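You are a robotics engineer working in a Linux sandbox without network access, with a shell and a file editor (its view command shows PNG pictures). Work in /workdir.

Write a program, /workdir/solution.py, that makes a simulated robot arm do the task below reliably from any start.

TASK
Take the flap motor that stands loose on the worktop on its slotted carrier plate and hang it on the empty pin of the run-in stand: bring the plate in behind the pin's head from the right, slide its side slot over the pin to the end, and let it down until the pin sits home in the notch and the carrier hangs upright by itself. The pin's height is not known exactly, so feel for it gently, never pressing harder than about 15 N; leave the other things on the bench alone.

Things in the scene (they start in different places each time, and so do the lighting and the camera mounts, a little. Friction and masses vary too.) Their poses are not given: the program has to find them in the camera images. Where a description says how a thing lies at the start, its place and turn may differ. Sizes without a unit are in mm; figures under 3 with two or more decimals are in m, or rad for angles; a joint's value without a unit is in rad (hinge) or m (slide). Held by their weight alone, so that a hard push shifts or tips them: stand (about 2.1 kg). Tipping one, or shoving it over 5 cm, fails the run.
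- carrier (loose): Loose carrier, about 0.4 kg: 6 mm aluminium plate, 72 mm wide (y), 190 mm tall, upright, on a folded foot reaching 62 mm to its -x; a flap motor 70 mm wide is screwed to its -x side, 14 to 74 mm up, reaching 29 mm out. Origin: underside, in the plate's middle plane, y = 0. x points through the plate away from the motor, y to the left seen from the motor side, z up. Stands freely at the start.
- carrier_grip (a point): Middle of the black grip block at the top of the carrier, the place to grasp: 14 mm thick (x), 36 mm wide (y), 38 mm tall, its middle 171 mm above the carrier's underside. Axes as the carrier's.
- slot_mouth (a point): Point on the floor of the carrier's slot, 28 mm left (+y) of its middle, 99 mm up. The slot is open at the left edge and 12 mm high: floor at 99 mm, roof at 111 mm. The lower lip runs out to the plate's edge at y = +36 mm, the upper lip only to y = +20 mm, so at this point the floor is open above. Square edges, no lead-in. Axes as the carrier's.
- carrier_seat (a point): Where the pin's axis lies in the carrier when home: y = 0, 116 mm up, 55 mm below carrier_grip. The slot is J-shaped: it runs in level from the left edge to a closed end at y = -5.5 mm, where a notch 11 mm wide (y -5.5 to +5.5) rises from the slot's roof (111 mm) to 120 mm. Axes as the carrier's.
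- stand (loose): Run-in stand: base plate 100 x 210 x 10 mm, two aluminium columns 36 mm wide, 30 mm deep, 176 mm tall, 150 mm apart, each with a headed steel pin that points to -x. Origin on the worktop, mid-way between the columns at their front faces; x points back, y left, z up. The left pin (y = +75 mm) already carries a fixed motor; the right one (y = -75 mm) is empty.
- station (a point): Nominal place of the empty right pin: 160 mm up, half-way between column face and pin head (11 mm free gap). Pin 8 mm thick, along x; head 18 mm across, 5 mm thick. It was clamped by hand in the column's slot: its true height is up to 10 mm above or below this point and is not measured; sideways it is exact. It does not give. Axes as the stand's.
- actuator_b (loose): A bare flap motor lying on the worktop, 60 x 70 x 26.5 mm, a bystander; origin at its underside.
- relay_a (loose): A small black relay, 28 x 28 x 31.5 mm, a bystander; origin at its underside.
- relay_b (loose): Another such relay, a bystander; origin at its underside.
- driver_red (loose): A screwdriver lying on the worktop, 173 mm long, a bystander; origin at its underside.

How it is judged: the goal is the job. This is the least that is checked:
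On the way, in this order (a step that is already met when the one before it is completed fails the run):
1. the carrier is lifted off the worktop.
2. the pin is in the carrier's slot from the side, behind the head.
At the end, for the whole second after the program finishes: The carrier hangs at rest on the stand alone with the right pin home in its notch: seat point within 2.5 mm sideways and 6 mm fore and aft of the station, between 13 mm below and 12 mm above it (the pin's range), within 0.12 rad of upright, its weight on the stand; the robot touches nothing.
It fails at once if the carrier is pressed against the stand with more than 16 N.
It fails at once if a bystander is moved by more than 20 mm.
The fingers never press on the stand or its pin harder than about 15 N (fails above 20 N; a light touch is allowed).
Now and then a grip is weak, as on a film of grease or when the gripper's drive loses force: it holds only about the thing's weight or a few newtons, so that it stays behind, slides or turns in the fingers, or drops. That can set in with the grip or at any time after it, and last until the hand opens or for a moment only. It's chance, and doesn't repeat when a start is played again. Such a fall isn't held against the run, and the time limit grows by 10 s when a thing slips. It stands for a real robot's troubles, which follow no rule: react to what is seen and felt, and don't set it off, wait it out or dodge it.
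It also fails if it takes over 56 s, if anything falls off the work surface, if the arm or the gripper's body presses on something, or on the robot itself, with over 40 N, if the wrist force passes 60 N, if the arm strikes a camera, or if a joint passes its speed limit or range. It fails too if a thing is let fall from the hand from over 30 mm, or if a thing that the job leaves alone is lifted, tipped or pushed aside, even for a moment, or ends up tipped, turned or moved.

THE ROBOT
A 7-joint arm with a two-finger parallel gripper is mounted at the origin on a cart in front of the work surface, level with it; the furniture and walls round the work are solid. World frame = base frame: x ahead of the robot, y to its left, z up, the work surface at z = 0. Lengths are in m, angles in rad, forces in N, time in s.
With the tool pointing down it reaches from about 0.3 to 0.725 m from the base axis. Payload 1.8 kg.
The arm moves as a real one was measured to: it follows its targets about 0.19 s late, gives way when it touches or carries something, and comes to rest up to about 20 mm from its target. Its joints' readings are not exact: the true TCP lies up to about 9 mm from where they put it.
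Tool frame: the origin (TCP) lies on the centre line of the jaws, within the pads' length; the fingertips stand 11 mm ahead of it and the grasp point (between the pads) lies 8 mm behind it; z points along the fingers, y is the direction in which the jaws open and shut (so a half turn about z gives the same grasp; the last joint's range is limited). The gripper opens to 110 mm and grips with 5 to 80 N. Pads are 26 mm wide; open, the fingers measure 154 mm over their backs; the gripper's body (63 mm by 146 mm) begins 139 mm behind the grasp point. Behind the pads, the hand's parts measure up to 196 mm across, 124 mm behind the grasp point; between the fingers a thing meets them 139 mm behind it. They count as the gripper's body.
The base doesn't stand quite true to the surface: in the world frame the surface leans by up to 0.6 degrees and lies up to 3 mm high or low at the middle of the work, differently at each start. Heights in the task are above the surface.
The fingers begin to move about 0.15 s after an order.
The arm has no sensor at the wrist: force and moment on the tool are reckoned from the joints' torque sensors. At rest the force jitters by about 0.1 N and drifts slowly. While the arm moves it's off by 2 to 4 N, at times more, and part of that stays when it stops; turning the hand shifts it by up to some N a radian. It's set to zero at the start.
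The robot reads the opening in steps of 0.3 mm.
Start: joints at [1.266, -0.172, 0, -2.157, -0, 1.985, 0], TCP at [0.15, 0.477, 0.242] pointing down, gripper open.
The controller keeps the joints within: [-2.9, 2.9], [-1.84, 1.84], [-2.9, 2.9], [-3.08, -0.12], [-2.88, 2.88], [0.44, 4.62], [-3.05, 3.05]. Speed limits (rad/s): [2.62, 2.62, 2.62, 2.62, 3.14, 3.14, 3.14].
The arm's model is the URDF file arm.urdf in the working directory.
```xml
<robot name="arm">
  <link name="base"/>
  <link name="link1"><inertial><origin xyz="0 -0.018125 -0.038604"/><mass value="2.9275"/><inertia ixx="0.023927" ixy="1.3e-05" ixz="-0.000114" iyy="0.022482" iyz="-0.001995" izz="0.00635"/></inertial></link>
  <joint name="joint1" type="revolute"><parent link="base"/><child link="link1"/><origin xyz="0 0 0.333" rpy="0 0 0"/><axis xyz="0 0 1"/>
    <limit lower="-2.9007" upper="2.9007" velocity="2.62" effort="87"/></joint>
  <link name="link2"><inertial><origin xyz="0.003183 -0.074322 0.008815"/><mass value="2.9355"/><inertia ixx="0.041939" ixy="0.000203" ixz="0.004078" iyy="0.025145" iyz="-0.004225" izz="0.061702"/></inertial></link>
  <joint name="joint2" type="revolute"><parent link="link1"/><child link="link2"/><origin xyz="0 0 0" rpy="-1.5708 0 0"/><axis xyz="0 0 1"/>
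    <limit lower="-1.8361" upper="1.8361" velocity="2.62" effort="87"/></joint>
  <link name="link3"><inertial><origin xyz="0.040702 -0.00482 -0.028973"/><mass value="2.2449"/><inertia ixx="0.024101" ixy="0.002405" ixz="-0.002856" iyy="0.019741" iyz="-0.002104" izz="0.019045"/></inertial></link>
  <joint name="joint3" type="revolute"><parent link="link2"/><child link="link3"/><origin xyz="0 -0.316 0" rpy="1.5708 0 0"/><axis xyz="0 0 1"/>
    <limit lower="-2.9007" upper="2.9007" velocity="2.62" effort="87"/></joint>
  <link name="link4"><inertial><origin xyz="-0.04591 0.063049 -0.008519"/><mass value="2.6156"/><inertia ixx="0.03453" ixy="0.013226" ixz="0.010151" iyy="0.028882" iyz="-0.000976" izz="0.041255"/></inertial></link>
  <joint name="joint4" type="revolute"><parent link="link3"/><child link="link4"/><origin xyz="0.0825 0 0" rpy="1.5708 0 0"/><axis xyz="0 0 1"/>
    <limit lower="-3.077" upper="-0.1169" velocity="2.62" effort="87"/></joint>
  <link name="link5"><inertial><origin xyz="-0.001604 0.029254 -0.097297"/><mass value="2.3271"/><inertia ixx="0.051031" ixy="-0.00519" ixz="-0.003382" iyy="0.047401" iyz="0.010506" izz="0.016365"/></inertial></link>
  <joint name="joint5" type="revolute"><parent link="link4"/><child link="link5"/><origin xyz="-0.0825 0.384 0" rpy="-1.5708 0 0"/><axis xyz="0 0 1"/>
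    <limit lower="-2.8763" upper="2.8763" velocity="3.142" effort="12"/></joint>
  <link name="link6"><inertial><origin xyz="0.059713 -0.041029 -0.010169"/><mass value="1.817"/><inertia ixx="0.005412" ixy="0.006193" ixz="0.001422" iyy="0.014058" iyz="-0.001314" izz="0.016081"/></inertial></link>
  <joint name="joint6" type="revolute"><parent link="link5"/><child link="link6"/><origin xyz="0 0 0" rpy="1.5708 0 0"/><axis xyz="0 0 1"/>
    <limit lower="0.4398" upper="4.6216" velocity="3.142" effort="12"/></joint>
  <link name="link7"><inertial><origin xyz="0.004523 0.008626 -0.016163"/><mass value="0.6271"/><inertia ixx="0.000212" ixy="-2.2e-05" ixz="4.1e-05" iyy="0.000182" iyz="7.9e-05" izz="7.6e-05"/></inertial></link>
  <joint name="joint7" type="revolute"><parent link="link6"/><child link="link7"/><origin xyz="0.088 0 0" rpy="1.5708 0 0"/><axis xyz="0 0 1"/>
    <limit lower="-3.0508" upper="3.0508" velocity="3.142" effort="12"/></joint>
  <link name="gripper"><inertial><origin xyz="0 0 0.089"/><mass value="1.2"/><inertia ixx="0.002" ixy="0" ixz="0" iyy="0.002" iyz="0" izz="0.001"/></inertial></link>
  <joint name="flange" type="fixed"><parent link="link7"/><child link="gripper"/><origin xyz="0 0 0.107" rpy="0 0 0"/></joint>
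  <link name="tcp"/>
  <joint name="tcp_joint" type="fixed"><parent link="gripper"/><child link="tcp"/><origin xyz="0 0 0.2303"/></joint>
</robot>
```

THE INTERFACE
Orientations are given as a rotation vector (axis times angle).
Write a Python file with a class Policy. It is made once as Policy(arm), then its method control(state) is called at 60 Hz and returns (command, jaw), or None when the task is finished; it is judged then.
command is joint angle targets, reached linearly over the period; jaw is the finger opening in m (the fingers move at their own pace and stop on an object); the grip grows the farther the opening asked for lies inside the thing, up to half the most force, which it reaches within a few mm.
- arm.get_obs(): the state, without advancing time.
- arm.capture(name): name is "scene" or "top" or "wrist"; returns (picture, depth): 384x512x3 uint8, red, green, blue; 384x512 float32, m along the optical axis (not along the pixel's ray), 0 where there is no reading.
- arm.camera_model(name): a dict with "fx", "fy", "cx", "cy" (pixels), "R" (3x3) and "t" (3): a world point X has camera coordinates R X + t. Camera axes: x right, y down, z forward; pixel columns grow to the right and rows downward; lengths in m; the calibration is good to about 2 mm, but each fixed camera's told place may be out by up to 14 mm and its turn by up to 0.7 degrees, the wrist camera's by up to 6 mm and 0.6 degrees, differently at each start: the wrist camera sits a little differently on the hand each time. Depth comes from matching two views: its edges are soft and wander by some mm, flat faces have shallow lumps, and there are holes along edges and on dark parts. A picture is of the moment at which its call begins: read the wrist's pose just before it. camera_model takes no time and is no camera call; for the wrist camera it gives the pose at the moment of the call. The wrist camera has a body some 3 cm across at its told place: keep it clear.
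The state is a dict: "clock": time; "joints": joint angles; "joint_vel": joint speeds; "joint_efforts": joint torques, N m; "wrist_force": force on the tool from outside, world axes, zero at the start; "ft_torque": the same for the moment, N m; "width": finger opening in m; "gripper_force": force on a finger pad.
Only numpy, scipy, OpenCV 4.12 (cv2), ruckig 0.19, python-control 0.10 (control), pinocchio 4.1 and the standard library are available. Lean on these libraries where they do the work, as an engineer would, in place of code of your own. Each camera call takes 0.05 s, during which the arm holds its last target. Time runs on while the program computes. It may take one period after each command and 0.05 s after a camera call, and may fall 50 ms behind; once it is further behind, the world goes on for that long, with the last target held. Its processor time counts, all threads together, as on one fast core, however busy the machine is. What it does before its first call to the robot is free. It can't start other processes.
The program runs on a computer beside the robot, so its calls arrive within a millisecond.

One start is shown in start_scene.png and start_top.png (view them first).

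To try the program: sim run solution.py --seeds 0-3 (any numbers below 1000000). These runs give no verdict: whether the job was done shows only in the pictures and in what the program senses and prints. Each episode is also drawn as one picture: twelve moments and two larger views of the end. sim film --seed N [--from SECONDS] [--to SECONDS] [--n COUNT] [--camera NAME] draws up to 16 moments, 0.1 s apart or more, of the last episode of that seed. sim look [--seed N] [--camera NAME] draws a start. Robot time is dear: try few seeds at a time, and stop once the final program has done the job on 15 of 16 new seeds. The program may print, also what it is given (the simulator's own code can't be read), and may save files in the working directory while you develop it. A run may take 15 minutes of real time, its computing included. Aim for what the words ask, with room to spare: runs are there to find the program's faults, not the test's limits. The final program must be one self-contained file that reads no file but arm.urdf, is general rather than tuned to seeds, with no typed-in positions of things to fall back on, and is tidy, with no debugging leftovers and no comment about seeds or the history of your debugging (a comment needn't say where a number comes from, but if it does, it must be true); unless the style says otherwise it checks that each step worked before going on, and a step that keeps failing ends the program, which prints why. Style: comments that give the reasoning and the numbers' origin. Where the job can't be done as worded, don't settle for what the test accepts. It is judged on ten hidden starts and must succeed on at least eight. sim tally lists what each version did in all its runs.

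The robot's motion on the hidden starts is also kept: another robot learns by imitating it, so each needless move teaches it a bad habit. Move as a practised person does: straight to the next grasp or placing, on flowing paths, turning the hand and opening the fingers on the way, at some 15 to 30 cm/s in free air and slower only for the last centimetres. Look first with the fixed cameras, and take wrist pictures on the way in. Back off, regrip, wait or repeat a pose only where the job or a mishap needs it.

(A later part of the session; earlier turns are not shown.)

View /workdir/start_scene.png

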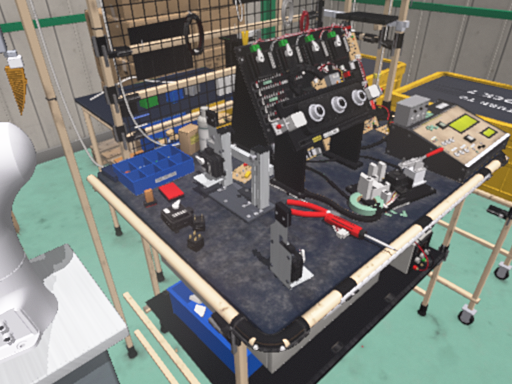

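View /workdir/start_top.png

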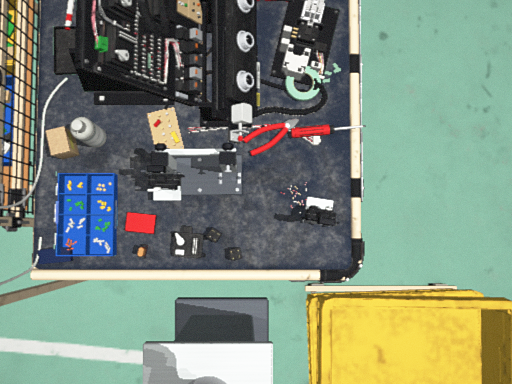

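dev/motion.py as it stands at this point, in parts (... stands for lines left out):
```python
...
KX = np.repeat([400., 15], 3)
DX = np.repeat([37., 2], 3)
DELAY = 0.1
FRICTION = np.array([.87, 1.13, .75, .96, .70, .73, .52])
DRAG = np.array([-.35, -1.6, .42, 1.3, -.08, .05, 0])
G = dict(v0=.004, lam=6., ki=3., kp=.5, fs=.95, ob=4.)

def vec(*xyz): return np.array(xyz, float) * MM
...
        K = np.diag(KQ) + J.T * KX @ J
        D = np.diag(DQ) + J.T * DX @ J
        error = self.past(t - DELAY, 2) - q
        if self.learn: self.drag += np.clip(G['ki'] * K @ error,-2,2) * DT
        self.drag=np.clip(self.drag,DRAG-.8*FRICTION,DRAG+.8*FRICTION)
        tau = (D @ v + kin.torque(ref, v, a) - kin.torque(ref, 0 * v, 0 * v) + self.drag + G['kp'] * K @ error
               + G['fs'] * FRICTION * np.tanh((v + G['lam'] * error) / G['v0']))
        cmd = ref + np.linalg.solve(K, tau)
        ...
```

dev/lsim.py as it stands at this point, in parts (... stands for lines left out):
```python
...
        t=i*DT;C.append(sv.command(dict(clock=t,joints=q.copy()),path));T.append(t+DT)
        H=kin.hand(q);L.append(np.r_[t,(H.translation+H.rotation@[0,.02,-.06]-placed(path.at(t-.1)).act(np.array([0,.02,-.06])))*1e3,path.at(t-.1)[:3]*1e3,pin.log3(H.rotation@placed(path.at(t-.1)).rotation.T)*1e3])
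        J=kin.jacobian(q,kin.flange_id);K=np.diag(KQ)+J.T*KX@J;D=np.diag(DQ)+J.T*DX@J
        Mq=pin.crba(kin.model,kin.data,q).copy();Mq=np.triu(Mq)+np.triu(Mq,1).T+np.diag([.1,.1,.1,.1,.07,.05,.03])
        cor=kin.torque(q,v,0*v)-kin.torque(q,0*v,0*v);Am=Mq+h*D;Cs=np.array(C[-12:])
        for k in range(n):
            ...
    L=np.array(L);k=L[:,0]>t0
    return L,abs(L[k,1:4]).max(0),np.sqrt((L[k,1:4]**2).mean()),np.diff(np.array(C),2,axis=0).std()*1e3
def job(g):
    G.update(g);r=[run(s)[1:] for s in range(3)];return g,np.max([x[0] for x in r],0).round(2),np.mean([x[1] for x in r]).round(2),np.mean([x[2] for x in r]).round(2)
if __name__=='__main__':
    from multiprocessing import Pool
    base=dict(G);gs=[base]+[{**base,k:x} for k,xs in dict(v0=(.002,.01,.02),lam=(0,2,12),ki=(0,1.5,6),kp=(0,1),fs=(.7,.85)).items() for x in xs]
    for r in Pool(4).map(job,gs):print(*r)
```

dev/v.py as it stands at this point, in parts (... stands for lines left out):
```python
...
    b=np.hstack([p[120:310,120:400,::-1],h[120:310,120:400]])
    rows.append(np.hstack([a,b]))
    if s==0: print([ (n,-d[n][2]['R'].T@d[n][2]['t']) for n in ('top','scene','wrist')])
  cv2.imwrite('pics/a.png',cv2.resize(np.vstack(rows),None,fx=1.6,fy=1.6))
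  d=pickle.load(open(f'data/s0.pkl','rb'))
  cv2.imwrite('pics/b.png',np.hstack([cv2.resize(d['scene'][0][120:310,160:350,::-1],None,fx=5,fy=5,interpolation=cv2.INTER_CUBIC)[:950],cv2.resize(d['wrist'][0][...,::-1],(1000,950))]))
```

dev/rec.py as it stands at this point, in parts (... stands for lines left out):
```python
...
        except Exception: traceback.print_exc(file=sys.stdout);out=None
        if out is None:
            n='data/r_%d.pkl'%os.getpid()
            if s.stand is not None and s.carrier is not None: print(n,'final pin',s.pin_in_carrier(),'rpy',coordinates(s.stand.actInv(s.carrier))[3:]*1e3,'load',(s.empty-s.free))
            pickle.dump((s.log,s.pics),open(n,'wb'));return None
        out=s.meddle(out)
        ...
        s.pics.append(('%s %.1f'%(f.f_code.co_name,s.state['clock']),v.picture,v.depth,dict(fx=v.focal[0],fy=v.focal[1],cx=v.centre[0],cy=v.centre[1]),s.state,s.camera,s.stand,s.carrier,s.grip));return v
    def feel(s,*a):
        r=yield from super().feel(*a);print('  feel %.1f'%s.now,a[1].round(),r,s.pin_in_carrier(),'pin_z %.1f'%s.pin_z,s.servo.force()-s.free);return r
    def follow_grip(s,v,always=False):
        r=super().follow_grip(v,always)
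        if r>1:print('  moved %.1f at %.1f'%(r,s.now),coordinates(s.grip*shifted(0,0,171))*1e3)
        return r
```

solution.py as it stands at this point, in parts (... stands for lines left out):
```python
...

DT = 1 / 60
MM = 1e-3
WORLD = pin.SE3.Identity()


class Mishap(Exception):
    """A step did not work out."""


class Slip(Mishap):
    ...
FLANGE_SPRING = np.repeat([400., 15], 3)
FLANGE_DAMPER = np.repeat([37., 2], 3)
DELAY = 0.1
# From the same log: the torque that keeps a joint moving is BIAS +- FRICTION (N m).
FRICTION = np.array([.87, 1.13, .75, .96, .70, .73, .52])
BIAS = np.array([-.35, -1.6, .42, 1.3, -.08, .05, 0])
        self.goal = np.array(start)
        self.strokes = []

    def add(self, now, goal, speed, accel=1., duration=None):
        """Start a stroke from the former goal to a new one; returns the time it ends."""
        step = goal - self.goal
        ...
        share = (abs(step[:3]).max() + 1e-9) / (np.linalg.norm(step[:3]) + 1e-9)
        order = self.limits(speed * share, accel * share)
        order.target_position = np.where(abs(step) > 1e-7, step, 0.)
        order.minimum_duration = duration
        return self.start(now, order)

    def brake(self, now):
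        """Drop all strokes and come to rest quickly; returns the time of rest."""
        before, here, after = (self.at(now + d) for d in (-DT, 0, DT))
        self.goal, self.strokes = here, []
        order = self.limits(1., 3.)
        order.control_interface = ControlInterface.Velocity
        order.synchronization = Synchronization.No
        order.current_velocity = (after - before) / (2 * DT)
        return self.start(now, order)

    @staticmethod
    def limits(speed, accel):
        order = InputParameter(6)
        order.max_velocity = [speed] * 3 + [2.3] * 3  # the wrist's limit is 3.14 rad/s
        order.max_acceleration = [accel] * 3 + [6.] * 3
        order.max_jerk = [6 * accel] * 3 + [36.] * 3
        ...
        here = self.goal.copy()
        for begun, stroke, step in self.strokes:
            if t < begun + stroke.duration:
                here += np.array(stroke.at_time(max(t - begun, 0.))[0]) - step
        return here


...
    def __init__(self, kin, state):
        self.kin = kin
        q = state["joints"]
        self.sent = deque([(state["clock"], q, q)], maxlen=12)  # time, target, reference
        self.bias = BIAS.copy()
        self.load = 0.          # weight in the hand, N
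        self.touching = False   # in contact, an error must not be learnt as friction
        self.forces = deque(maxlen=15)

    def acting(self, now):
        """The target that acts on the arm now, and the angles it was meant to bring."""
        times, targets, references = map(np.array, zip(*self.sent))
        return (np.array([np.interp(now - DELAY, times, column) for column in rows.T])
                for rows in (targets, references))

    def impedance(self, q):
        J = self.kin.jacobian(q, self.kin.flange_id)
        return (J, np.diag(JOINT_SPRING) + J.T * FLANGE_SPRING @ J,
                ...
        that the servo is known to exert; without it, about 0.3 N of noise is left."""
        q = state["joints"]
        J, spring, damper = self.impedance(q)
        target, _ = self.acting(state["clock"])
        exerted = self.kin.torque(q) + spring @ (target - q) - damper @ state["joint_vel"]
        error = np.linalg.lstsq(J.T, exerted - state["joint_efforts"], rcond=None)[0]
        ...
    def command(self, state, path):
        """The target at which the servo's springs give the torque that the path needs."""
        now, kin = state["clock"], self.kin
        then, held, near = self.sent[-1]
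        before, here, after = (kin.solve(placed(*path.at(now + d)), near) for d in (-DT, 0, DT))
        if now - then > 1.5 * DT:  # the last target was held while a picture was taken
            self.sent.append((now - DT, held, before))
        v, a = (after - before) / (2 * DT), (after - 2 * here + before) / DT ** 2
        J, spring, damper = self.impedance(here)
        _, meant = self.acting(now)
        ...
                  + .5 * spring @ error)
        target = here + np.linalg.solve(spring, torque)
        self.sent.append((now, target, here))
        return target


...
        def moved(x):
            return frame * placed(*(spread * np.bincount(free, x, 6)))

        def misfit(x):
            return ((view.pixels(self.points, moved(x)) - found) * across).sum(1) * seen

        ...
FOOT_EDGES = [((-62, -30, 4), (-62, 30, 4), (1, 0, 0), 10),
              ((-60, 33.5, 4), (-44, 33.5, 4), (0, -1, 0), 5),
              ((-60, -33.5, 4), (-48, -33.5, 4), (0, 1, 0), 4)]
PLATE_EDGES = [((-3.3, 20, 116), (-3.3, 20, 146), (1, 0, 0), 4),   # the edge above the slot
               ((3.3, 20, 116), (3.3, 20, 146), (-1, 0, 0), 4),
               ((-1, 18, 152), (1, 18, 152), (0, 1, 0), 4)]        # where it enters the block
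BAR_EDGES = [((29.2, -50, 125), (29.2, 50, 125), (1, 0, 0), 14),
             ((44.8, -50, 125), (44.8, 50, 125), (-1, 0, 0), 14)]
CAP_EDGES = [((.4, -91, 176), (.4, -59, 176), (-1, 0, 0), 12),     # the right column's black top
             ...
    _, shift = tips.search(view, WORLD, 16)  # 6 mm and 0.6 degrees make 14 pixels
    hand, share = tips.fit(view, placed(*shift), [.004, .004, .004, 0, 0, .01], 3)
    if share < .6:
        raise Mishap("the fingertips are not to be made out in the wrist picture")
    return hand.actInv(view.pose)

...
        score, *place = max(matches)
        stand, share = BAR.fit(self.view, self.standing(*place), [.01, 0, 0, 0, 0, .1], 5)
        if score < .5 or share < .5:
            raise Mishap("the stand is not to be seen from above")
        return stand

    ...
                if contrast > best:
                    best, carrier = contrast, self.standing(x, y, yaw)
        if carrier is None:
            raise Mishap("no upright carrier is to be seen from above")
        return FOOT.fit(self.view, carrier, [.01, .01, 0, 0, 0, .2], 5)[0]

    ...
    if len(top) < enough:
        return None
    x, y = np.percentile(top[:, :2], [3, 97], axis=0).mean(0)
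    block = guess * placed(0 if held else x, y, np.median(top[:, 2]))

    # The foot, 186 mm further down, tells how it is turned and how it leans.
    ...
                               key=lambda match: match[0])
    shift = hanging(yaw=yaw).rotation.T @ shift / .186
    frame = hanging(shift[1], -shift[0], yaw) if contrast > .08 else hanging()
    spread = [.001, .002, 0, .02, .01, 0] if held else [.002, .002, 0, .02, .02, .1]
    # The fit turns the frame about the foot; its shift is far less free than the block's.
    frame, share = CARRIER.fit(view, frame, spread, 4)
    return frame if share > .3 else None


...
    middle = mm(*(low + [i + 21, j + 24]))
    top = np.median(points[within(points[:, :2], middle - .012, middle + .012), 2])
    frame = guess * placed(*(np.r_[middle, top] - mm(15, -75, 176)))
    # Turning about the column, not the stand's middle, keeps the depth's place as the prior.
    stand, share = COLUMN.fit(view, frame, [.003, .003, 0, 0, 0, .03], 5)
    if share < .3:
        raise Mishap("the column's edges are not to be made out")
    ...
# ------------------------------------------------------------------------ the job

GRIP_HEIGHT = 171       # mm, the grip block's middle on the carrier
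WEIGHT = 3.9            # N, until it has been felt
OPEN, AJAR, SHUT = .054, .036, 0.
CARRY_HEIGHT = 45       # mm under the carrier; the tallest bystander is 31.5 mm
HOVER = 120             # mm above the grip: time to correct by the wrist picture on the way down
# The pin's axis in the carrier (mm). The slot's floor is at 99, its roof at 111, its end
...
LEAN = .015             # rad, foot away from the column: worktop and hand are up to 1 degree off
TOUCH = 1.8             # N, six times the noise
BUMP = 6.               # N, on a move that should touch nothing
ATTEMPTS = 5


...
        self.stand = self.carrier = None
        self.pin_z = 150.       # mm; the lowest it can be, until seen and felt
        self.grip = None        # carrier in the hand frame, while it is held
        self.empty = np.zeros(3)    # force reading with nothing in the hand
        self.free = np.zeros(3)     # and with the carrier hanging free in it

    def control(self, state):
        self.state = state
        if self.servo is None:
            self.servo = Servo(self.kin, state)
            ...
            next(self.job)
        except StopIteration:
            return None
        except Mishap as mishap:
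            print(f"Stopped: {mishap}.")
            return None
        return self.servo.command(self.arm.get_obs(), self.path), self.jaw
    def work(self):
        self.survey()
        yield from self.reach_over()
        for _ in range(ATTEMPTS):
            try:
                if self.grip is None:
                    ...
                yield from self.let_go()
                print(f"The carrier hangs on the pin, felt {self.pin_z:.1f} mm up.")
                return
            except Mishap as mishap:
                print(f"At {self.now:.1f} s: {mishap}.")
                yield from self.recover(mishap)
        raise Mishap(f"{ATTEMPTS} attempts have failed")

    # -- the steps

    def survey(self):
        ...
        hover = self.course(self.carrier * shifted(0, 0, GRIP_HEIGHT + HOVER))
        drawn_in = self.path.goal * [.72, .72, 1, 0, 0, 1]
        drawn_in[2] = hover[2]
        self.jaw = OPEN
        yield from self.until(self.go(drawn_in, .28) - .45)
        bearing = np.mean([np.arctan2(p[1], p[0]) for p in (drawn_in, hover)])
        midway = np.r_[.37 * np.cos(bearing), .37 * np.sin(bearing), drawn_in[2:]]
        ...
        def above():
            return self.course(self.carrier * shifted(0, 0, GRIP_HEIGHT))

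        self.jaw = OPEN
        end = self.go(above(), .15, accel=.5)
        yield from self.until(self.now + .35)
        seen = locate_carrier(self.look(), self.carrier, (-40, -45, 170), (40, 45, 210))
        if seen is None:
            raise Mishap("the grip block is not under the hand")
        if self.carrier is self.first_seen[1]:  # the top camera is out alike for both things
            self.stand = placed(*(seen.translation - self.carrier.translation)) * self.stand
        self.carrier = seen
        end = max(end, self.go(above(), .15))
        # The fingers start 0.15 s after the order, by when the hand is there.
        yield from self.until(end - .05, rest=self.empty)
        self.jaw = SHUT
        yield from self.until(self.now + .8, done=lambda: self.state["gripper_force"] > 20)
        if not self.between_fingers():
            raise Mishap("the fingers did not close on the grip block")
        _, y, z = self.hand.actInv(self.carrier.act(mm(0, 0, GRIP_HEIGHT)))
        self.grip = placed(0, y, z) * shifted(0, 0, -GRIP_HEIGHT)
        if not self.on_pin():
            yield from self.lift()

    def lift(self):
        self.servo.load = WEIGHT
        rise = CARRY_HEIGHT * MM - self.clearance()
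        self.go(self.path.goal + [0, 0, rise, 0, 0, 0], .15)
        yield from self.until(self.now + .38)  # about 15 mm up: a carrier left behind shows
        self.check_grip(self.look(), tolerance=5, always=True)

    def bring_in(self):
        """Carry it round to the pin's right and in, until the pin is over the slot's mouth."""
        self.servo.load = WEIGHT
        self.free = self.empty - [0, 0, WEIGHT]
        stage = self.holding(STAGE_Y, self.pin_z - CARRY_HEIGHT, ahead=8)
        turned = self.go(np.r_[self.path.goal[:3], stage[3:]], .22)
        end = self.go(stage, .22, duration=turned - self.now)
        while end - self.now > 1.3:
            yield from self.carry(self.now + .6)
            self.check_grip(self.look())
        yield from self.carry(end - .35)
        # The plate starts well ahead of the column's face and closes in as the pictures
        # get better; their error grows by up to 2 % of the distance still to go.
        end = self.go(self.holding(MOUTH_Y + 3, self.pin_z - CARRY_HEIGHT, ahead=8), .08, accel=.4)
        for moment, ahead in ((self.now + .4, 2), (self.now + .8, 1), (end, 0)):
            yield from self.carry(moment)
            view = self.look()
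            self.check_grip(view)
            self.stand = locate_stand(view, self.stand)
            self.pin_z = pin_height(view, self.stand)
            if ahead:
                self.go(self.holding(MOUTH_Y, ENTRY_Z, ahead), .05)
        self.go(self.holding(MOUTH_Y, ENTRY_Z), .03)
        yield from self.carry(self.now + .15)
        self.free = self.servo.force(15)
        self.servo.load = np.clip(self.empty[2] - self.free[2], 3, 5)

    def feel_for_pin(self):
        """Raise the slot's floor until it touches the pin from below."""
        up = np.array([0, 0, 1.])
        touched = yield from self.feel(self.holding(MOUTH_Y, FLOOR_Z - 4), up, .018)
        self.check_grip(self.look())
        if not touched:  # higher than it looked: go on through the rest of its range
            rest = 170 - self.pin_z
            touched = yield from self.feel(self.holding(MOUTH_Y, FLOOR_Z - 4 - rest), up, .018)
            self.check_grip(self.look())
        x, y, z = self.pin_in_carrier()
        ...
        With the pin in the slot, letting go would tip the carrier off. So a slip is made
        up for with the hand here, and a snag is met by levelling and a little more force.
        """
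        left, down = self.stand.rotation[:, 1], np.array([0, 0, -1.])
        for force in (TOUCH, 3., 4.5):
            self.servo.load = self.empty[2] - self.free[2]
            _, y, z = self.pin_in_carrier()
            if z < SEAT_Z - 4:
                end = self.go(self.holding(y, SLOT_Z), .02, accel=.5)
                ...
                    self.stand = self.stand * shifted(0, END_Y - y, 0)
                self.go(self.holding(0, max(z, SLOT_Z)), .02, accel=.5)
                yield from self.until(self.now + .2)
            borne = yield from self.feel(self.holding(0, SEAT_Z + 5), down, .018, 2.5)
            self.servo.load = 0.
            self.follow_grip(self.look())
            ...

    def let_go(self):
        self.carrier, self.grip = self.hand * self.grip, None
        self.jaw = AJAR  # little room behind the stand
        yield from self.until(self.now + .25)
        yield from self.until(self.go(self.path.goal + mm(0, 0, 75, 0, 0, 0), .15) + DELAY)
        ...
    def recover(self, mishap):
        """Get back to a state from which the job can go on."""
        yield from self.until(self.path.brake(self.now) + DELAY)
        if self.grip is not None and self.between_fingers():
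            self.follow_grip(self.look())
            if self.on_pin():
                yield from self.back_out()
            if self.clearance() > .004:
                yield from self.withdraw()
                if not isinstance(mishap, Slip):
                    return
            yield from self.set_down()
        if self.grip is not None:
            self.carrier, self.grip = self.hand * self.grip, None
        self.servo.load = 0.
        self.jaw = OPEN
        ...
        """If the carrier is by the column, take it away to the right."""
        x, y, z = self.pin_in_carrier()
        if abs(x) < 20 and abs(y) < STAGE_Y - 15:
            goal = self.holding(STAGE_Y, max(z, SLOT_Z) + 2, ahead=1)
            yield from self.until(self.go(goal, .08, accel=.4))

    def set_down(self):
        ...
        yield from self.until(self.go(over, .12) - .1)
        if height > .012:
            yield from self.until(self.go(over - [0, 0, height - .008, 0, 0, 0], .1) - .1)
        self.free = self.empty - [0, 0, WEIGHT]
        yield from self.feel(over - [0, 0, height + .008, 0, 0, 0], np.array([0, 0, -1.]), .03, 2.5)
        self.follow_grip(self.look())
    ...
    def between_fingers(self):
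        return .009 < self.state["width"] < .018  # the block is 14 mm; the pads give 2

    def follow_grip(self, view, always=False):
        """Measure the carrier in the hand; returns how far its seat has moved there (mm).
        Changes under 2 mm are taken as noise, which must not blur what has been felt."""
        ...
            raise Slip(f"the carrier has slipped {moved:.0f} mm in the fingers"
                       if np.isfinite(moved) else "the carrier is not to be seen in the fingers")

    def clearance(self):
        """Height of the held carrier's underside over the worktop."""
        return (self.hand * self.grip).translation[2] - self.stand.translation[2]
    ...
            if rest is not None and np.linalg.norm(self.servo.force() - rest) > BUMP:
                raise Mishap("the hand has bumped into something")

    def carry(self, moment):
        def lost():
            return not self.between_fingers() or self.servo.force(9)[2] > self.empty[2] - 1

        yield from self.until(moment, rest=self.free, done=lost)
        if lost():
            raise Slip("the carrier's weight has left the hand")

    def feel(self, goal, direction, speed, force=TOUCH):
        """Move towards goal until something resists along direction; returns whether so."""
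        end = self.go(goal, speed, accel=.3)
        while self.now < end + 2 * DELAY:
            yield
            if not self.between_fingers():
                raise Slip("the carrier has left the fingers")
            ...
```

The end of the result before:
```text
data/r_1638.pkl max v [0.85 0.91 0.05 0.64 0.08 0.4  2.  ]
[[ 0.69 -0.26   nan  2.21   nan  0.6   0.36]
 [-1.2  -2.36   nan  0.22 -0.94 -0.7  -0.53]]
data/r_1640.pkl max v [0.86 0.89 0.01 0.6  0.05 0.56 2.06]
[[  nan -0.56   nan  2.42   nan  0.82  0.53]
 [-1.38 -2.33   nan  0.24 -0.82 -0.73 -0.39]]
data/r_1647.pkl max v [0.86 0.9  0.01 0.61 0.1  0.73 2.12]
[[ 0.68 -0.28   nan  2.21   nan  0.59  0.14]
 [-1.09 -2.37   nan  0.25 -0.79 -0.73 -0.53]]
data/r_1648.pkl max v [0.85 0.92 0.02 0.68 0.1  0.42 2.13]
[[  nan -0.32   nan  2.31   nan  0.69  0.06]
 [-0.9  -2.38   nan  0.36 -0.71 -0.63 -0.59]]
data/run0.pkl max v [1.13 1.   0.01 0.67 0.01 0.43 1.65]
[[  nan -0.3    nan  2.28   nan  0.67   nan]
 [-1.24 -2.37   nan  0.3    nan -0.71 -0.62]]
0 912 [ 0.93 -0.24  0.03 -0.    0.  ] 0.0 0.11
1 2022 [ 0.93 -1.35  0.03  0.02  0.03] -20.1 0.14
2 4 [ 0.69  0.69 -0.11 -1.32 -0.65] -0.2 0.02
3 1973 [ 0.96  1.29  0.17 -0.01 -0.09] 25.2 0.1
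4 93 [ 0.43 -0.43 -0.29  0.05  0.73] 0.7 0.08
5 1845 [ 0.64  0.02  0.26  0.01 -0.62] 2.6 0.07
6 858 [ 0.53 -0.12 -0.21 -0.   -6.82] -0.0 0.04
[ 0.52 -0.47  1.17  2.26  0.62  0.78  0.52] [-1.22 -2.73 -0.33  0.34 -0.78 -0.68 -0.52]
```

```bash
cd /workdir; python3 - <<'E'
s=open('dev/motion.py').read()
s=s.replace("[.87, 1.13, .75, .96, .70, .73, .52]","[.9,1.0,.75,.97,.7,.68,.52]").replace("[-.35, -1.6, .42, 1.3, -.08, .05, 0]","[-.28,-1.35,.42,1.29,-.08,0,0]")
s=s.replace("G = dict(v0=.004, lam=6., ki=3., kp=.5, fs=.95, ob=4.)","G = dict(v0=.005, lam=6., ki=3., kp=.5, fs=.95, kd=0.05)")
s=s.replace("np.clip(G['ki'] * K @ error,-2,2)","G['ki']*np.clip(K @ error,-.5,.5)")
s=s.replace("        tau = (D @ v","        de=(error-getattr(self,'e0',error))/DT;self.e0=error\n        tau = (G['kd']*K@de+D @ v")
open('dev/motion.py','w').write(s)
s=open('dev/lsim.py').read().replace("[.1,.1,.1,.1,.07,.05,.03]","[.01]*7").replace("range(3)];return","range(4)];return")
s=s.replace("dict(v0=(.002,.01,.02),lam=(0,2,12),ki=(0,1.5,6),kp=(0,1),fs=(.7,.85))","dict(kd=(0,.1,.15),lam=(3,10),ki=(1,2),kp=(.2,.8),fs=(.85,1),v0=(.003,))")
open('dev/lsim.py','w').write(s)
E
OMP_NUM_THREADS=1 python3 dev/lsim.py
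```

```text
{'v0': 0.005, 'lam': 6.0, 'ki': 3.0, 'kp': 0.5, 'fs': 0.95, 'kd': 0.05} [1.44 0.56 1.39] 0.27 1.66
{'v0': 0.005, 'lam': 6.0, 'ki': 3.0, 'kp': 0.5, 'fs': 0.95, 'kd': 0} [1.66 0.73 1.4 ] 0.29 1.65
{'v0': 0.005, 'lam': 6.0, 'ki': 3.0, 'kp': 0.5, 'fs': 0.95, 'kd': 0.1} [1.29 0.53 1.25] 0.26 1.63
{'v0': 0.005, 'lam': 6.0, 'ki': 3.0, 'kp': 0.5, 'fs': 0.95, 'kd': 0.15} [1.85 0.83 0.89] 0.31 2.26
{'v0': 0.005, 'lam': 3, 'ki': 3.0, 'kp': 0.5, 'fs': 0.95, 'kd': 0.05} [1.73 0.71 1.34] 0.32 1.65
{'v0': 0.005, 'lam': 10, 'ki': 3.0, 'kp': 0.5, 'fs': 0.95, 'kd': 0.05} [1.41 0.51 1.37] 0.25 1.61
{'v0': 0.005, 'lam': 6.0, 'ki': 1, 'kp': 0.5, 'fs': 0.95, 'kd': 0.05} [1.3  0.72 1.09] 0.29 1.58
{'v0': 0.005, 'lam': 6.0, 'ki': 2, 'kp': 0.5, 'fs': 0.95, 'kd': 0.05} [1.3  0.59 1.33] 0.27 1.6
{'v0': 0.005, 'lam': 6.0, 'ki': 3.0, 'kp': 0.2, 'fs': 0.95, 'kd': 0.05} [1.62 0.52 1.46] 0.31 1.62
{'v0': 0.005, 'lam': 6.0, 'ki': 3.0, 'kp': 0.8, 'fs': 0.95, 'kd': 0.05} [1.35 0.52 1.35] 0.25 1.67
{'v0': 0.005, 'lam': 6.0, 'ki': 3.0, 'kp': 0.5, 'fs': 0.85, 'kd': 0.05} [1.61 0.92 1.91] 0.33 1.56
{'v0': 0.005, 'lam': 6.0, 'ki': 3.0, 'kp': 0.5, 'fs': 1, 'kd': 0.05} [1.45 0.56 1.01] 0.25 1.74
{'v0': 0.003, 'lam': 6.0, 'ki': 3.0, 'kp': 0.5, 'fs': 0.95, 'kd': 0.05} [1.45 0.43 1.25] 0.24 1.95
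```

```bash
cd /workdir; cat > dev/ov.py <<'E'
import sys,pickle;sys.path[:0]=['.']
from solution import *
import matplotlib;matplotlib.use('Agg');import matplotlib.pyplot as plt
kin=Kinematics();fig,ax=plt.subplots(2,3,figsize=(18,11))
for i,n in enumerate(('data/r_1638.pkl','data/r_1640.pkl','data/r_1647.pkl')):
  log,pics=pickle.load(open(n,'rb'))
  for x in pics:
    if x[0].startswith(('bring','let')):
        v=View(x[1],x[2],x[3],kin.hand(x[4]['joints'])*x[5]);P=v.points(WORLD,[.595,-.2,.05],[.72,0.0,.27])[::3]
        ax[0,i].scatter(P[:,0],P[:,1],c=P[:,2],s=1,vmin=0,vmax=.27);ax[1,i].plot(P[:,0],P[:,2],',')
  print(coordinates(pics[-1][6]));ax[0,i].grid();ax[1,i].grid()
plt.tight_layout();plt.savefig('pics/a.png')
E
python3 dev/ov.py
```

View /workdir/pics/a.png

```text
[ 0.56594085  0.08239611  0.00187359  0.         -0.          0.10991191]
[ 0.55744749 -0.0060417   0.00167715  0.          0.         -0.16186275]
[ 5.44411490e-01 -6.45749620e-03  4.44007763e-04  0.00000000e+00
  0.00000000e+00 -1.52907268e-02]
```

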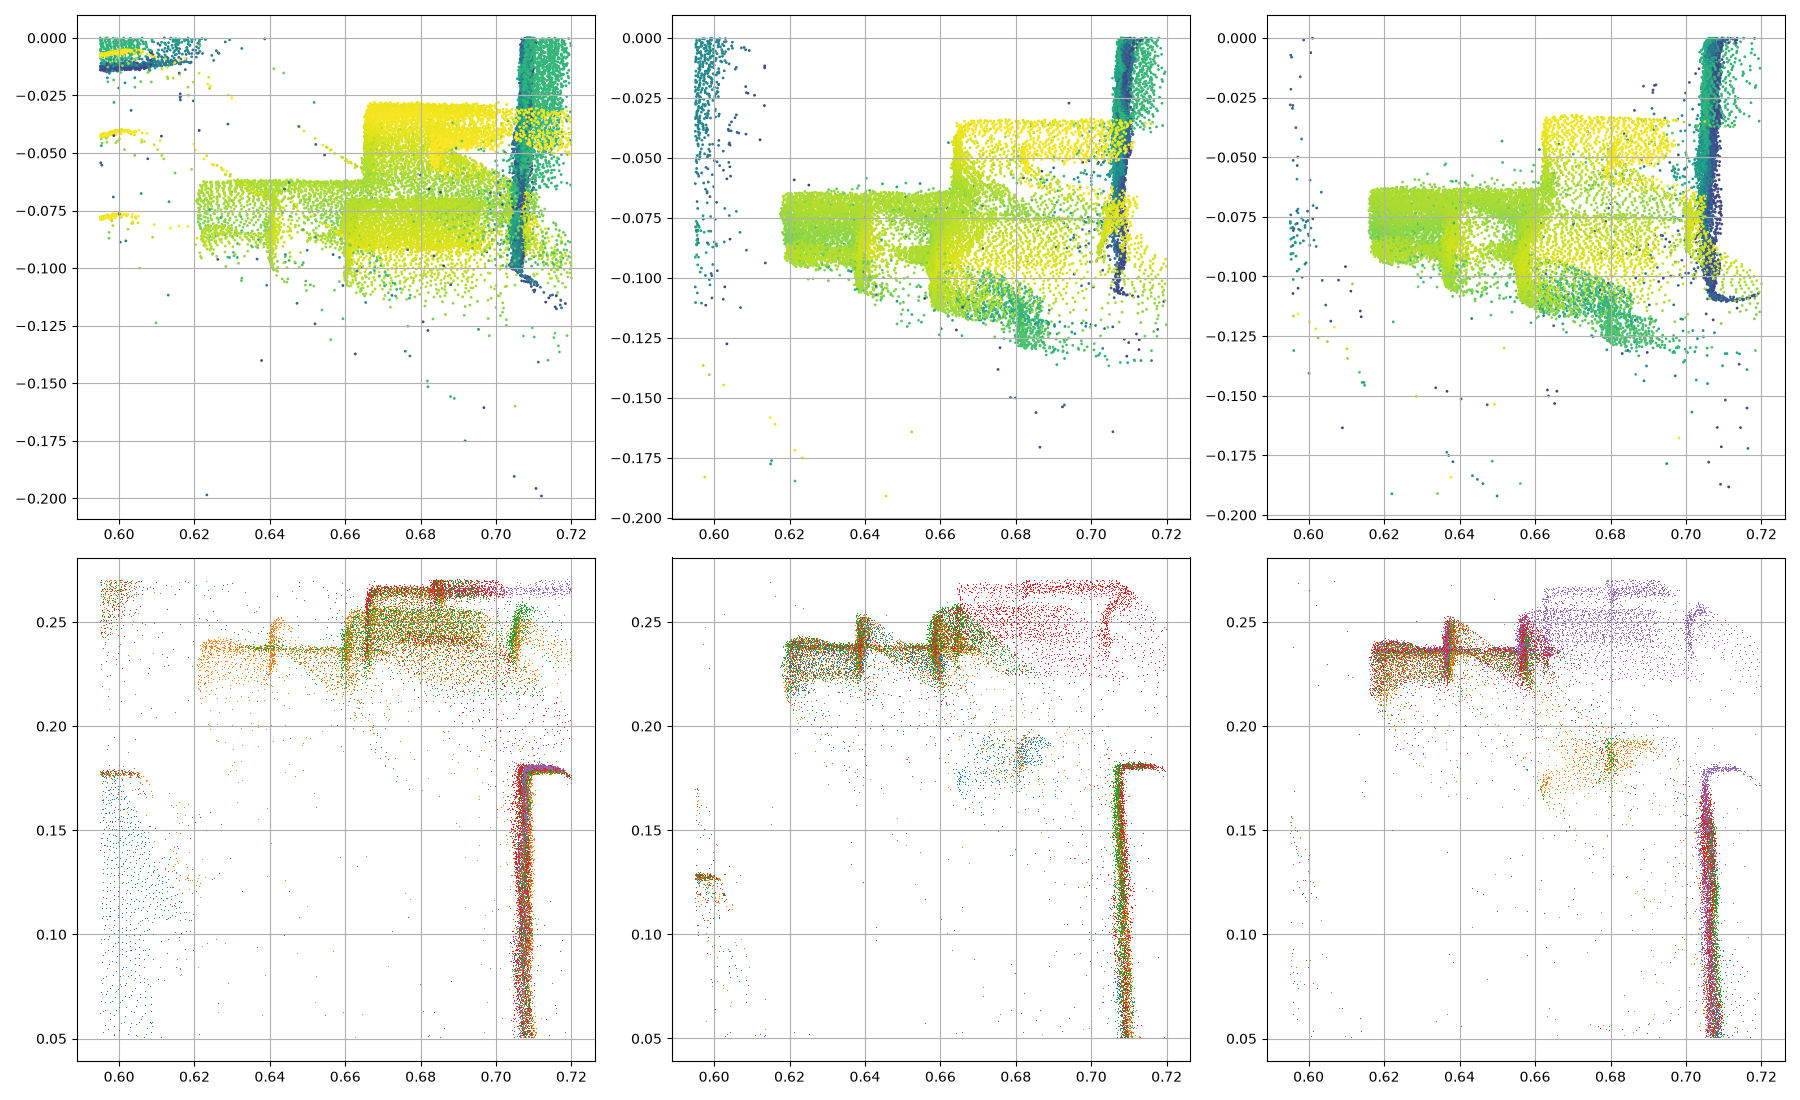

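```bash
cd /workdir; cat > /tmp/ed.py <<'E'
s=open('solution.py').read()
def R(a,b):
    global s
    assert s.count(a)==1,(s.count(a),a)
    s=s.replace(a,b)
def between(a,b,new):
    global s
    i=s.index(a);j=s.index(b,i);s=s[:i]+new+s[j:]
R('''class Mishap(Exception):
    """A step did not work out."""
''','''class GiveUp(Exception):
    """The job cannot go on."""


class Mishap(Exception):
    """A step did not work out, and can be tried again."""
''')
R("# From the same log:","# From the same logs:")
R("[.87, 1.13, .75, .96, .70, .73, .52]","[.9, 1., .75, .97, .7, .68, .52]")
R("[-.35, -1.6, .42, 1.3, -.08, .05, 0]","[-.28, -1.35, .42, 1.29, -.08, 0, 0]")
R("def add(self, now, goal, speed, accel=1., duration=None):","def add(self, now, goal, speed, accel=1., duration=0.):")
R("order.minimum_duration = duration","order.minimum_duration = max(duration, DT)")
R('''        before, here, after = (self.at(now + d) for d in (-DT, 0, DT))
        self.goal, self.strokes = here, []
        order = self.limits(1., 3.)
''','''        here, after = self.at(now), self.at(now + DT)
        self.goal, self.strokes = here, []
        order = self.limits(1., 2.)
''')
R("(after - before) / (2 * DT)\n        return self.start","(after - here) / DT\n        return self.start")
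R("[2.3] * 3  # the wrist's limit is 3.14 rad/s","[1.85] * 3  # measured: the wrist lags above 2 rad/s")
R('''                here += np.array(stroke.at_time(max(t - begun, 0.))[0]) - step
''','''                # Before its start a stroke runs on steadily, which matters to a braking one.
                position, velocity, _ = map(np.array, stroke.at_time(max(t - begun, 0.)))
                here += position + velocity * min(t - begun, 0.) - step
''')
R('''deque([(state["clock"], q, q)], maxlen=12)  # time, target, reference''','''deque([(state["clock"], q, q, 0 * q)], maxlen=12)''')
R("        self.sent = deque(","        # time, target sent, and the path's angles and speeds\n        self.sent = deque(")
between("    def acting","    def impedance",'''    def acting(self, now):
        """The target that acts on the arm now, and the angles and speeds it is meant to bring."""
        times, *series = map(np.array, zip(*self.sent))
        return [np.array([np.interp(now - DELAY, times, column) for column in rows.T])
                for rows in series]

''')
R('target, _ = self.acting(state["clock"])','target = self.acting(state["clock"])[0]')
between("        then, held, near =","        return target",'''        then, held, near, _ = self.sent[-1]
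        before, here, after = (kin.solve(placed(*path.at(now + d)), near) for d in (-DT, 0, DT))
        v, a = (after - before) / (2 * DT), (after - 2 * here + before) / DT ** 2
        if now - then > 1.5 * DT:  # the last target was held while a picture was taken
            self.sent.append((now - DT, held, before, v))
        J, spring, damper = self.impedance(here)
        _, angles, speeds = self.acting(now)
        error, speed_error = angles - state["joints"], speeds - state["joint_vel"]
        # The gains were tuned on a replica of the identified arm, its friction up to 15 % off.
        # The bias it learns is bounded, so that the arm still yields to what it meets.
        if not self.touching:
            self.bias += 2 * DT * np.clip(spring @ error, -.5, .5)
            self.bias = np.clip(self.bias, BIAS - .8 * FRICTION, BIAS + .8 * FRICTION)
        torque = (damper @ v + kin.torque(here, v, a) - kin.torque(here) + J[2] * self.load
                  + self.bias + .95 * FRICTION * np.tanh((v + 6 * error) / .005)
                  + spring @ (.5 * error + .07 * speed_error))
        target = here + np.linalg.solve(spring, torque)
        self.sent.append((now, target, here, v))
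''')
between("    def fit(","        def misfit",'''    def fit(self, view, frame, spread, reach, pivot=(0, 0, 0)):
        """Refine a pose. Spread is how far it may be off along and about its own axes at the
        pivot (mm); 0 holds an axis fixed. Also returns the share of samples on an edge."""
        spread, free, pivot = np.array(spread), np.flatnonzero(spread), shifted(*pivot)

        def moved(x):
            return frame * pivot * placed(*(spread * np.bincount(free, x, 6))) * pivot.inverse()

''')
between("PLATE_EDGES =","BAR_EDGES =",'''# Of the plate's edge above the slot only the motor's side is used: the camera sits a little
# off the middle and sees part of the back face, which would shift the other side.
PLATE_EDGES = [((-3.3, 20, 116), (-3.3, 20, 146), (1, 0, 0), 4),
               ((-1, 18, 152), (1, 18, 152), (0, 1, 0), 4)]        # where it enters the block
''')
R('raise Mishap("the fingertips','raise GiveUp("the fingertips')
R('raise Mishap("the stand is not','raise GiveUp("the stand is not')
R('raise Mishap("no upright','raise GiveUp("no upright')
between("    spread = [.001, .002","    return frame if share",'''    spread = [0, .002, 0, .02, .01, 0] if held else [.001, .002, 0, .02, .02, .1]
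    frame, share = CARRIER.fit(view, frame, spread, 4, pivot=(0, 0, 190))
''')
R("    block = guess * placed(0 if held else x, y, np.median(top[:, 2]))","    block = guess * placed(0 if held else x, y, np.median(top[:, 2]))  # the pads centre it")
R('''    # Turning about the column, not the stand's middle, keeps the depth's place as the prior.
    stand, share = COLUMN.fit(view, frame, [.003, .003, 0, 0, 0, .03], 5)''','''    stand, share = COLUMN.fit(view, frame, [.002, .002, 0, 0, 0, .03], 5, pivot=(15, -75, 0))''')
between("WEIGHT = 3.9","CARRY_HEIGHT",'''# Jaw openings. The top camera can be 30 mm out, and the fingers must not hide the block.
# Letting go takes little, and the test rig juts out close behind the stand.
WIDE, OPEN, AJAR, SHUT = .07, .04, .026, 0.
''')
R("ATTEMPTS = 5","FIRM = 20.              # N on a pad; a sound grip gives 40\nATTEMPTS = 6")
between("        self.empty = np","    def control",'''        self.empty = np.zeros(3)    # force reading with nothing in the hand
        self.weight = 3.9           # N, until it has been felt
        self.free = None            # force reading with the carrier hanging free in the hand

''')
R('''        except Mishap as mishap:
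            print(f"Stopped: {mishap}.")''','''        except GiveUp as reason:
            print(f"Stopped: {reason}.")''')
between("        for _ in range(ATTEMPTS):","    # -- the steps",'''        trouble = None
        for _ in range(ATTEMPTS):
            try:
                if trouble:
                    yield from self.recover(trouble)
                if self.grip is None:
                    yield from self.pick()
                if not self.on_pin():
                    yield from self.bring_in()
                    yield from self.feel_for_pin()
                yield from self.seat()
                yield from self.let_go()
                print(f"The carrier hangs on the pin, felt {self.pin_z:.1f} mm up.")
                return
            except Mishap as mishap:
                print(f"At {self.now:.1f} s: {mishap}.")
                trouble = mishap
        yield from self.until(self.path.brake(self.now) + DELAY)
        raise GiveUp(f"{ATTEMPTS} attempts have failed; in the last, {trouble}")

''')
R("        self.jaw = OPEN\n        yield from self.until(self.go(drawn_in","        self.jaw = WIDE\n        yield from self.until(self.go(drawn_in")
between("        self.jaw = OPEN\n        end = self.go(above()","    def feel_for_pin",'''        end = self.go(above(), .15, accel=.5)
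        yield from self.until(self.now + .35)
        seen = locate_carrier(self.look(), self.carrier, (-55, -55, 160), (55, 55, 222))
        if seen is None:
            raise Mishap("the grip block is not under the hand")
        stand, carrier = self.first_seen
        if self.stand is stand:  # the top camera is out alike for both things
            self.stand = placed(*(seen.translation - carrier.translation)) * stand
        self.carrier = seen
        end = max(end, self.go(above(), .15))
        yield from self.until(end - .3, rest=self.empty)
        self.jaw = OPEN
        # The fingers start 0.15 s after the order, by when the hand is there.
        yield from self.until(end - .05, rest=self.empty)
        self.jaw = SHUT
        yield from self.until(self.now + .1)
        self.empty = self.servo.force(9)
        yield from self.until(self.now + .6, done=self.firm)
        if not (self.between_fingers() and self.firm()):
            raise Mishap("the fingers have no firm hold of the grip block")
        _, y, z = self.hand.actInv(self.carrier.act(mm(0, 0, GRIP_HEIGHT)))
        self.grip = placed(0, y, z) * shifted(0, 0, -GRIP_HEIGHT)
        self.take_weight()
        if not self.on_pin():
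            yield from self.lift()

    def lift(self):
        rise = CARRY_HEIGHT * MM - self.clearance()
        self.go(self.path.goal + [0, 0, rise, 0, 0, 0], .15)
        yield from self.until(self.now + .38)  # some 15 mm up: a carrier left behind shows
        # Sideways the picture from above may be 3 mm off, so only the height tells a slip.
        expected = self.grip.translation[2]
        moved = self.follow_grip(self.look(), noise=0)
        if np.isinf(moved) or expected - self.grip.translation[2] > 3 * MM:
            raise Slip("the carrier did not come up with the hand")

    def bring_in(self):
        """Carry it round to the pin's right and in, until the pin is over the slot's mouth."""
        level = self.pin_z - CARRY_HEIGHT
        stage = self.holding(STAGE_Y, level, ahead=22)
        if np.hypot(*self.pin_in_carrier()[:2]) < STAGE_Y - 10:  # too near the column to turn
            yield from self.carry(self.go(np.r_[stage[:3], self.path.goal[3:]], .15) - .3)
        turned = self.go(np.r_[self.path.goal[:3], stage[3:]], .25)
        end = self.go(stage, .25, duration=turned - self.now)
        while end - self.now > 1.3:
            yield from self.carry(self.now + .6)
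            self.check_grip(self.look())
        yield from self.carry(end - .35)
        # The plate starts well ahead of the column's face and closes in as the pictures
        # get better; measured, their error is up to 3 % of the distance still to go.
        end = self.go(self.holding(MOUTH_Y + 3, level, ahead=8), .08, accel=.4)
        for moment, ahead in ((self.now + .4, 2), (self.now + .8, 1), (end, 0)):
            yield from self.carry(moment)
            view = self.look()
            self.check_grip(view)
            self.stand = locate_stand(view, self.stand)
            self.pin_z = pin_height(view, self.stand)
            self.go(self.holding(MOUTH_Y, ENTRY_Z, ahead), .05)
        yield from self.carry(self.now + .1)
        self.free = self.servo.force(15)

''')
R("            self.servo.load = self.empty[2] - self.free[2]\n","            self.servo.load = self.weight\n")
R("AJAR  # little room behind the stand","AJAR")
between("        if self.grip is not None and self.between_fingers():","        if self.grip is not None:\n",'''        if self.grip is not None and self.between_fingers():
            sound = self.follow_grip(self.look()) < 3 and self.firm()
            if self.on_pin():
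                yield from self.back_out()
            if self.clearance() > .004:
                yield from self.withdraw()
                if sound and not isinstance(mishap, Slip):
                    return
            # A grip that has failed once is not to be trusted with the touches to come.
            yield from self.set_down()
''')
R("        self.servo.load = WEIGHT\n        yield from self.until(self.go(self.holding(y, SLOT_Z)","        self.take_weight()\n        yield from self.until(self.go(self.holding(y, SLOT_Z)")
R('''            goal = self.holding(STAGE_Y, max(z, SLOT_Z) + 2, ahead=1)
            yield from self.until(self.go(goal, .08, accel=.4))''','''            # The slot's floor keeps under the pin, the foot over the stand's base plate.
            goal = self.holding(STAGE_Y, min(max(z, SLOT_Z + 2), self.pin_z - 20), ahead=1)
            yield from self.until(self.go(goal, .08, accel=.4) - .2,
                                  done=lambda: not self.between_fingers())''')
R("        self.free = self.empty - [0, 0, WEIGHT]\n        yield from self.feel(over - [0, 0, height + .008, 0, 0, 0], np.array([0, 0, -1.]), .03, 2.5)",
  "        yield from self.feel(over - [0, 0, height + .008, 0, 0, 0], -UP, .03, BORNE)")
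R("        up = np.array([0, 0, 1.])\n","")
s=s.replace(", up, .018)",", UP, .018)")
R("left, down = self.stand.rotation[:, 1], np.array([0, 0, -1.])","left = self.stand.rotation[:, 1]")
R("down, .018, 2.5)","-UP, .018, BORNE)")
R("BUMP = 6.  ","BORNE = 2.5             # N: most of the weight has left the hand\nBUMP = 6.  ")
R("WORLD = pin.SE3.Identity()\n","WORLD = pin.SE3.Identity()\nUP = np.array([0, 0, 1.])\n")
between("    def follow_grip","    def clearance",'''    def firm(self):
        return self.state["gripper_force"] > FIRM

    def take_weight(self):
        self.servo.load = self.weight
        self.free = self.empty - self.weight * UP

    def follow_grip(self, view, noise=2):
        """Measure the carrier in the hand; returns how far its seat has moved there (mm).
        Changes within the noise are dropped, so as not to blur what has been felt."""
        centred = self.hand * placed(0, *self.grip.act(mm(0, 0, 190))[1:],
                                     roll=coordinates(self.grip)[3]) * shifted(0, 0, -190)
        seen = locate_carrier(view, centred, (-4, -35, 145), (4, 35, 205), held=True)
        if seen is None:
            return np.inf
        grip, seat = self.hand.actInv(seen), mm(0, 0, SEAT_Z)
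        moved = np.linalg.norm(grip.act(seat) - self.grip.act(seat)) / MM
        if moved > noise:
            self.grip = grip
        return moved

    def check_grip(self, view):
        moved = self.follow_grip(view)
        if moved > 3:
            raise Slip(f"the carrier has slipped {moved:.0f} mm in the fingers"
                       if np.isfinite(moved) else "the carrier is not to be seen in the fingers")

''')
between("    def carry(self","    def feel(self",'''    def carry(self, moment):
        """Let the path run with the carrier hanging free, watching and learning its weight."""
        for _ in self.until(moment, rest=self.free):
            yield
            weight = self.empty[2] - self.servo.force(9)[2]
            if weight < 1 or not self.between_fingers():
                raise Slip("the carrier's weight has left the hand")
            if not self.firm():
                raise Mishap("the grip has lost its force")
            self.weight += .03 * (np.clip(weight, 3, 5.5) - self.weight)
            self.take_weight()

''')
open('solution.py','w').write(s)
E
python3 /tmp/ed.py; sed -i 's/def follow_grip(s,v,always=False)/def follow_grip(s,v,noise=2)/; s/follow_grip(v,always)/follow_grip(v,noise)/; s/if r>1:/if r>1 or noise==0:/; s/(s.empty-s.free))/s.weight)/' dev/rec.py
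cat > dev/replay.py <<'E'
import sys,pickle;sys.path[:0]=['.']
from solution import *
np.set_printoptions(precision=1,suppress=True,linewidth=200)
kin=Kinematics()
for n in sys.argv[1:]:
  log,pics=pickle.load(open(n,'rb'));print(n)
  for tag,p,z,m,st,cam,S,C,G in pics[2:]:
    H=kin.hand(st['joints']);v=View(p,z,m,H*cam)
    if tag.startswith('pick'):
        r=locate_carrier(v,C,(-55,-55,160),(55,55,222));print(tag,r and coordinates(C.actInv(r)*shifted(0,0,171))*1e3)
    elif G is not None:
        r=locate_carrier(v,H*shifted(0,0,-171),(-4,-35,145),(4,35,205),True);print(tag,r and coordinates(H.actInv(r)*shifted(0,0,116))*1e3,r and round(CARRIER.fit(v,r,[0,1e-5,0,0,0,0],2)[1],2),end=' ')
        if tag.startswith('bring') and np.linalg.norm(H.translation[:2]-S.act(mm(0,-75,0))[:2])<.11:
            try:r=locate_stand(v,S);print(coordinates(r*shifted(0,-75,0))*1e3,round(COLUMN.fit(v,r,[0,1e-5,0,0,0,0],2)[1],2),pin_height(v,r).__round__(1),end='')
            except Mishap as e:print(e,end='')
        print()
E
OMP_NUM_THREADS=1 python3 dev/replay.py data/r_1638.pkl data/r_164[078].pkl
```

```text
data/r_1638.pkl
pick 3.4 [ 25.   17.3 181.8   2.5 -15.1 -19. ]
lift 5.0 [ -0.1   0.2 -55.6   3.6   1.7   0. ] 0.89 
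bring_in 5.6 [  0.1   0.1 -60.1   0.9  -0.7   0. ] 0.93 
recover 6.3 [ -0.1   0.3 -60.1   3.1   1.2  -0. ] 0.93 
set_down 7.9 [ -0.6   0.  -60.1  -1.5   8.6   0. ] 0.93 
pick 8.8 [  0.9  -0.1 171.1   0.1   4.   -3.2]
lift 9.7 [  0.1   0.8 -55.    1.7  -1.8   0. ] 0.93 
bring_in 10.5 [  0.1   0.8 -55.1   1.8  -1.9   0. ] 0.93 [575.4   6.4   0.5   0.   -0.   99.1] 0.64 155.8
bring_in 10.9 [  0.2   0.7 -55.    0.8  -2.1   0. ] 0.93 [574.8   7.    1.2   0.   -0.  106.2] 0.73 156.1
bring_in 11.4 [  0.1   0.7 -55.1   1.5  -1.9   0. ] 0.93 [574.2   7.6   1.9   0.   -0.  110. ] 0.67 155.6
feel_for_pin 12.4 [  0.1   0.5 -55.1  -5.   -1.9   0. ] 0.93 
seat 14.0 [  0.1   0.  -55.1 -12.5  -1.6   0. ] 0.93 
seat 15.1 [  0.1   0.8 -55.    2.5  -1.    0. ] 0.89 
data/r_1640.pkl
pick 3.4 [-14.   -0.8 159.4 -10.1   9.6 -25.2]
lift 5.0 [  0.2   0.7 -54.7  -9.6  -2.1   0. ] 1.0 
bring_in 6.2 [  0.1   0.6 -54.6  -9.1  -1.4   0. ] 1.0 [ 546.1  -82.1    0.6    0.     0.  -166.3] 0.5 161.5
bring_in 6.5 [  0.1   0.5 -54.6  -9.2  -1.5   0. ] 1.0 [ 546.1  -79.5    1.1    0.     0.  -162.7] 0.64 161.5
bring_in 7.0 [  0.1   0.5 -54.6  -8.5  -1.8   0. ] 1.0 [ 545.5  -79.3    1.7    0.     0.  -161.7] 0.62 161.1
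feel_for_pin 8.1 [  0.2   0.2 -54.7 -14.1  -2.9   0.1] 1.0 
seat 9.6 [  0.2  -0.2 -54.7 -21.8  -3.3   0.1] 1.0 
seat 10.8 [  0.2   0.1 -54.6 -16.5  -2.8   0.1] 1.0 
data/r_1647.pkl
pick 3.5 [ -2.6  -3.  164.9  18.   25.6 -33.1]
lift 5.1 [  0.1  -2.5 -55.1   1.   -1.4   0. ] 0.93 
bring_in 5.7 [  0.   -2.6 -55.1   1.1  -0.5   0. ] 0.93 
bring_in 7.1 [  0.   -2.5 -55.    0.5  -0.    0. ] 0.93 [544.5 -82.7  -1.1   0.    0.  -12.9] 0.47 151.8
bring_in 7.5 [  0.   -7.  -54.9  41.1  -0.2   0. ] 0.81 [543.7 -81.3  -0.2   0.    0.  -20.5] 0.59 151.3
bring_in 8.0 [  0.   -2.4 -55.    2.5  -0.3   0. ] 0.96 [543.3 -81.    0.4   0.    0.  -15.3] 0.75 151.4
feel_for_pin 8.9 [  0.   -2.7 -55.1  -3.3  -0.5   0. ] 0.96 
seat 10.6 [ -0.   -3.3 -55.  -15.    0.2  -0. ] 0.96 
seat 11.7 [ -0.1  -2.4 -55.    2.2   1.2  -0. ] 0.96 
data/r_1648.pkl
pick 3.1 [-17.7  -4.5 192.    9.9  33.  -21.6]
pick 7.0 [-18.4  -4.9 191.7  10.7  30.4 -22.8]
pick 10.9 [-18.4  -4.5 191.8   8.1  30.  -24.2]
pick 14.7 [-18.4  -4.5 191.3   7.8  30.3 -25. ]
lift 16.3 [  0.2  -0.7 -53.9   0.3  -3.3   0.1] 0.93 
bring_in 16.9 [  0.2  -0.6 -54.    0.1  -2.2   0. ] 0.93 the stand's column is not in the wrist picture
recover 18.1 [  0.2  -0.8 -54.    0.8  -3.    0. ] 0.93 
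bring_in 19.3 [  0.2  -0.7 -54.   -0.6  -2.7   0. ] 0.93 the stand's column is not in the wrist picture
recover 19.6 [  0.2  -0.6 -54.    3.   -2.6   0. ] 0.93
```

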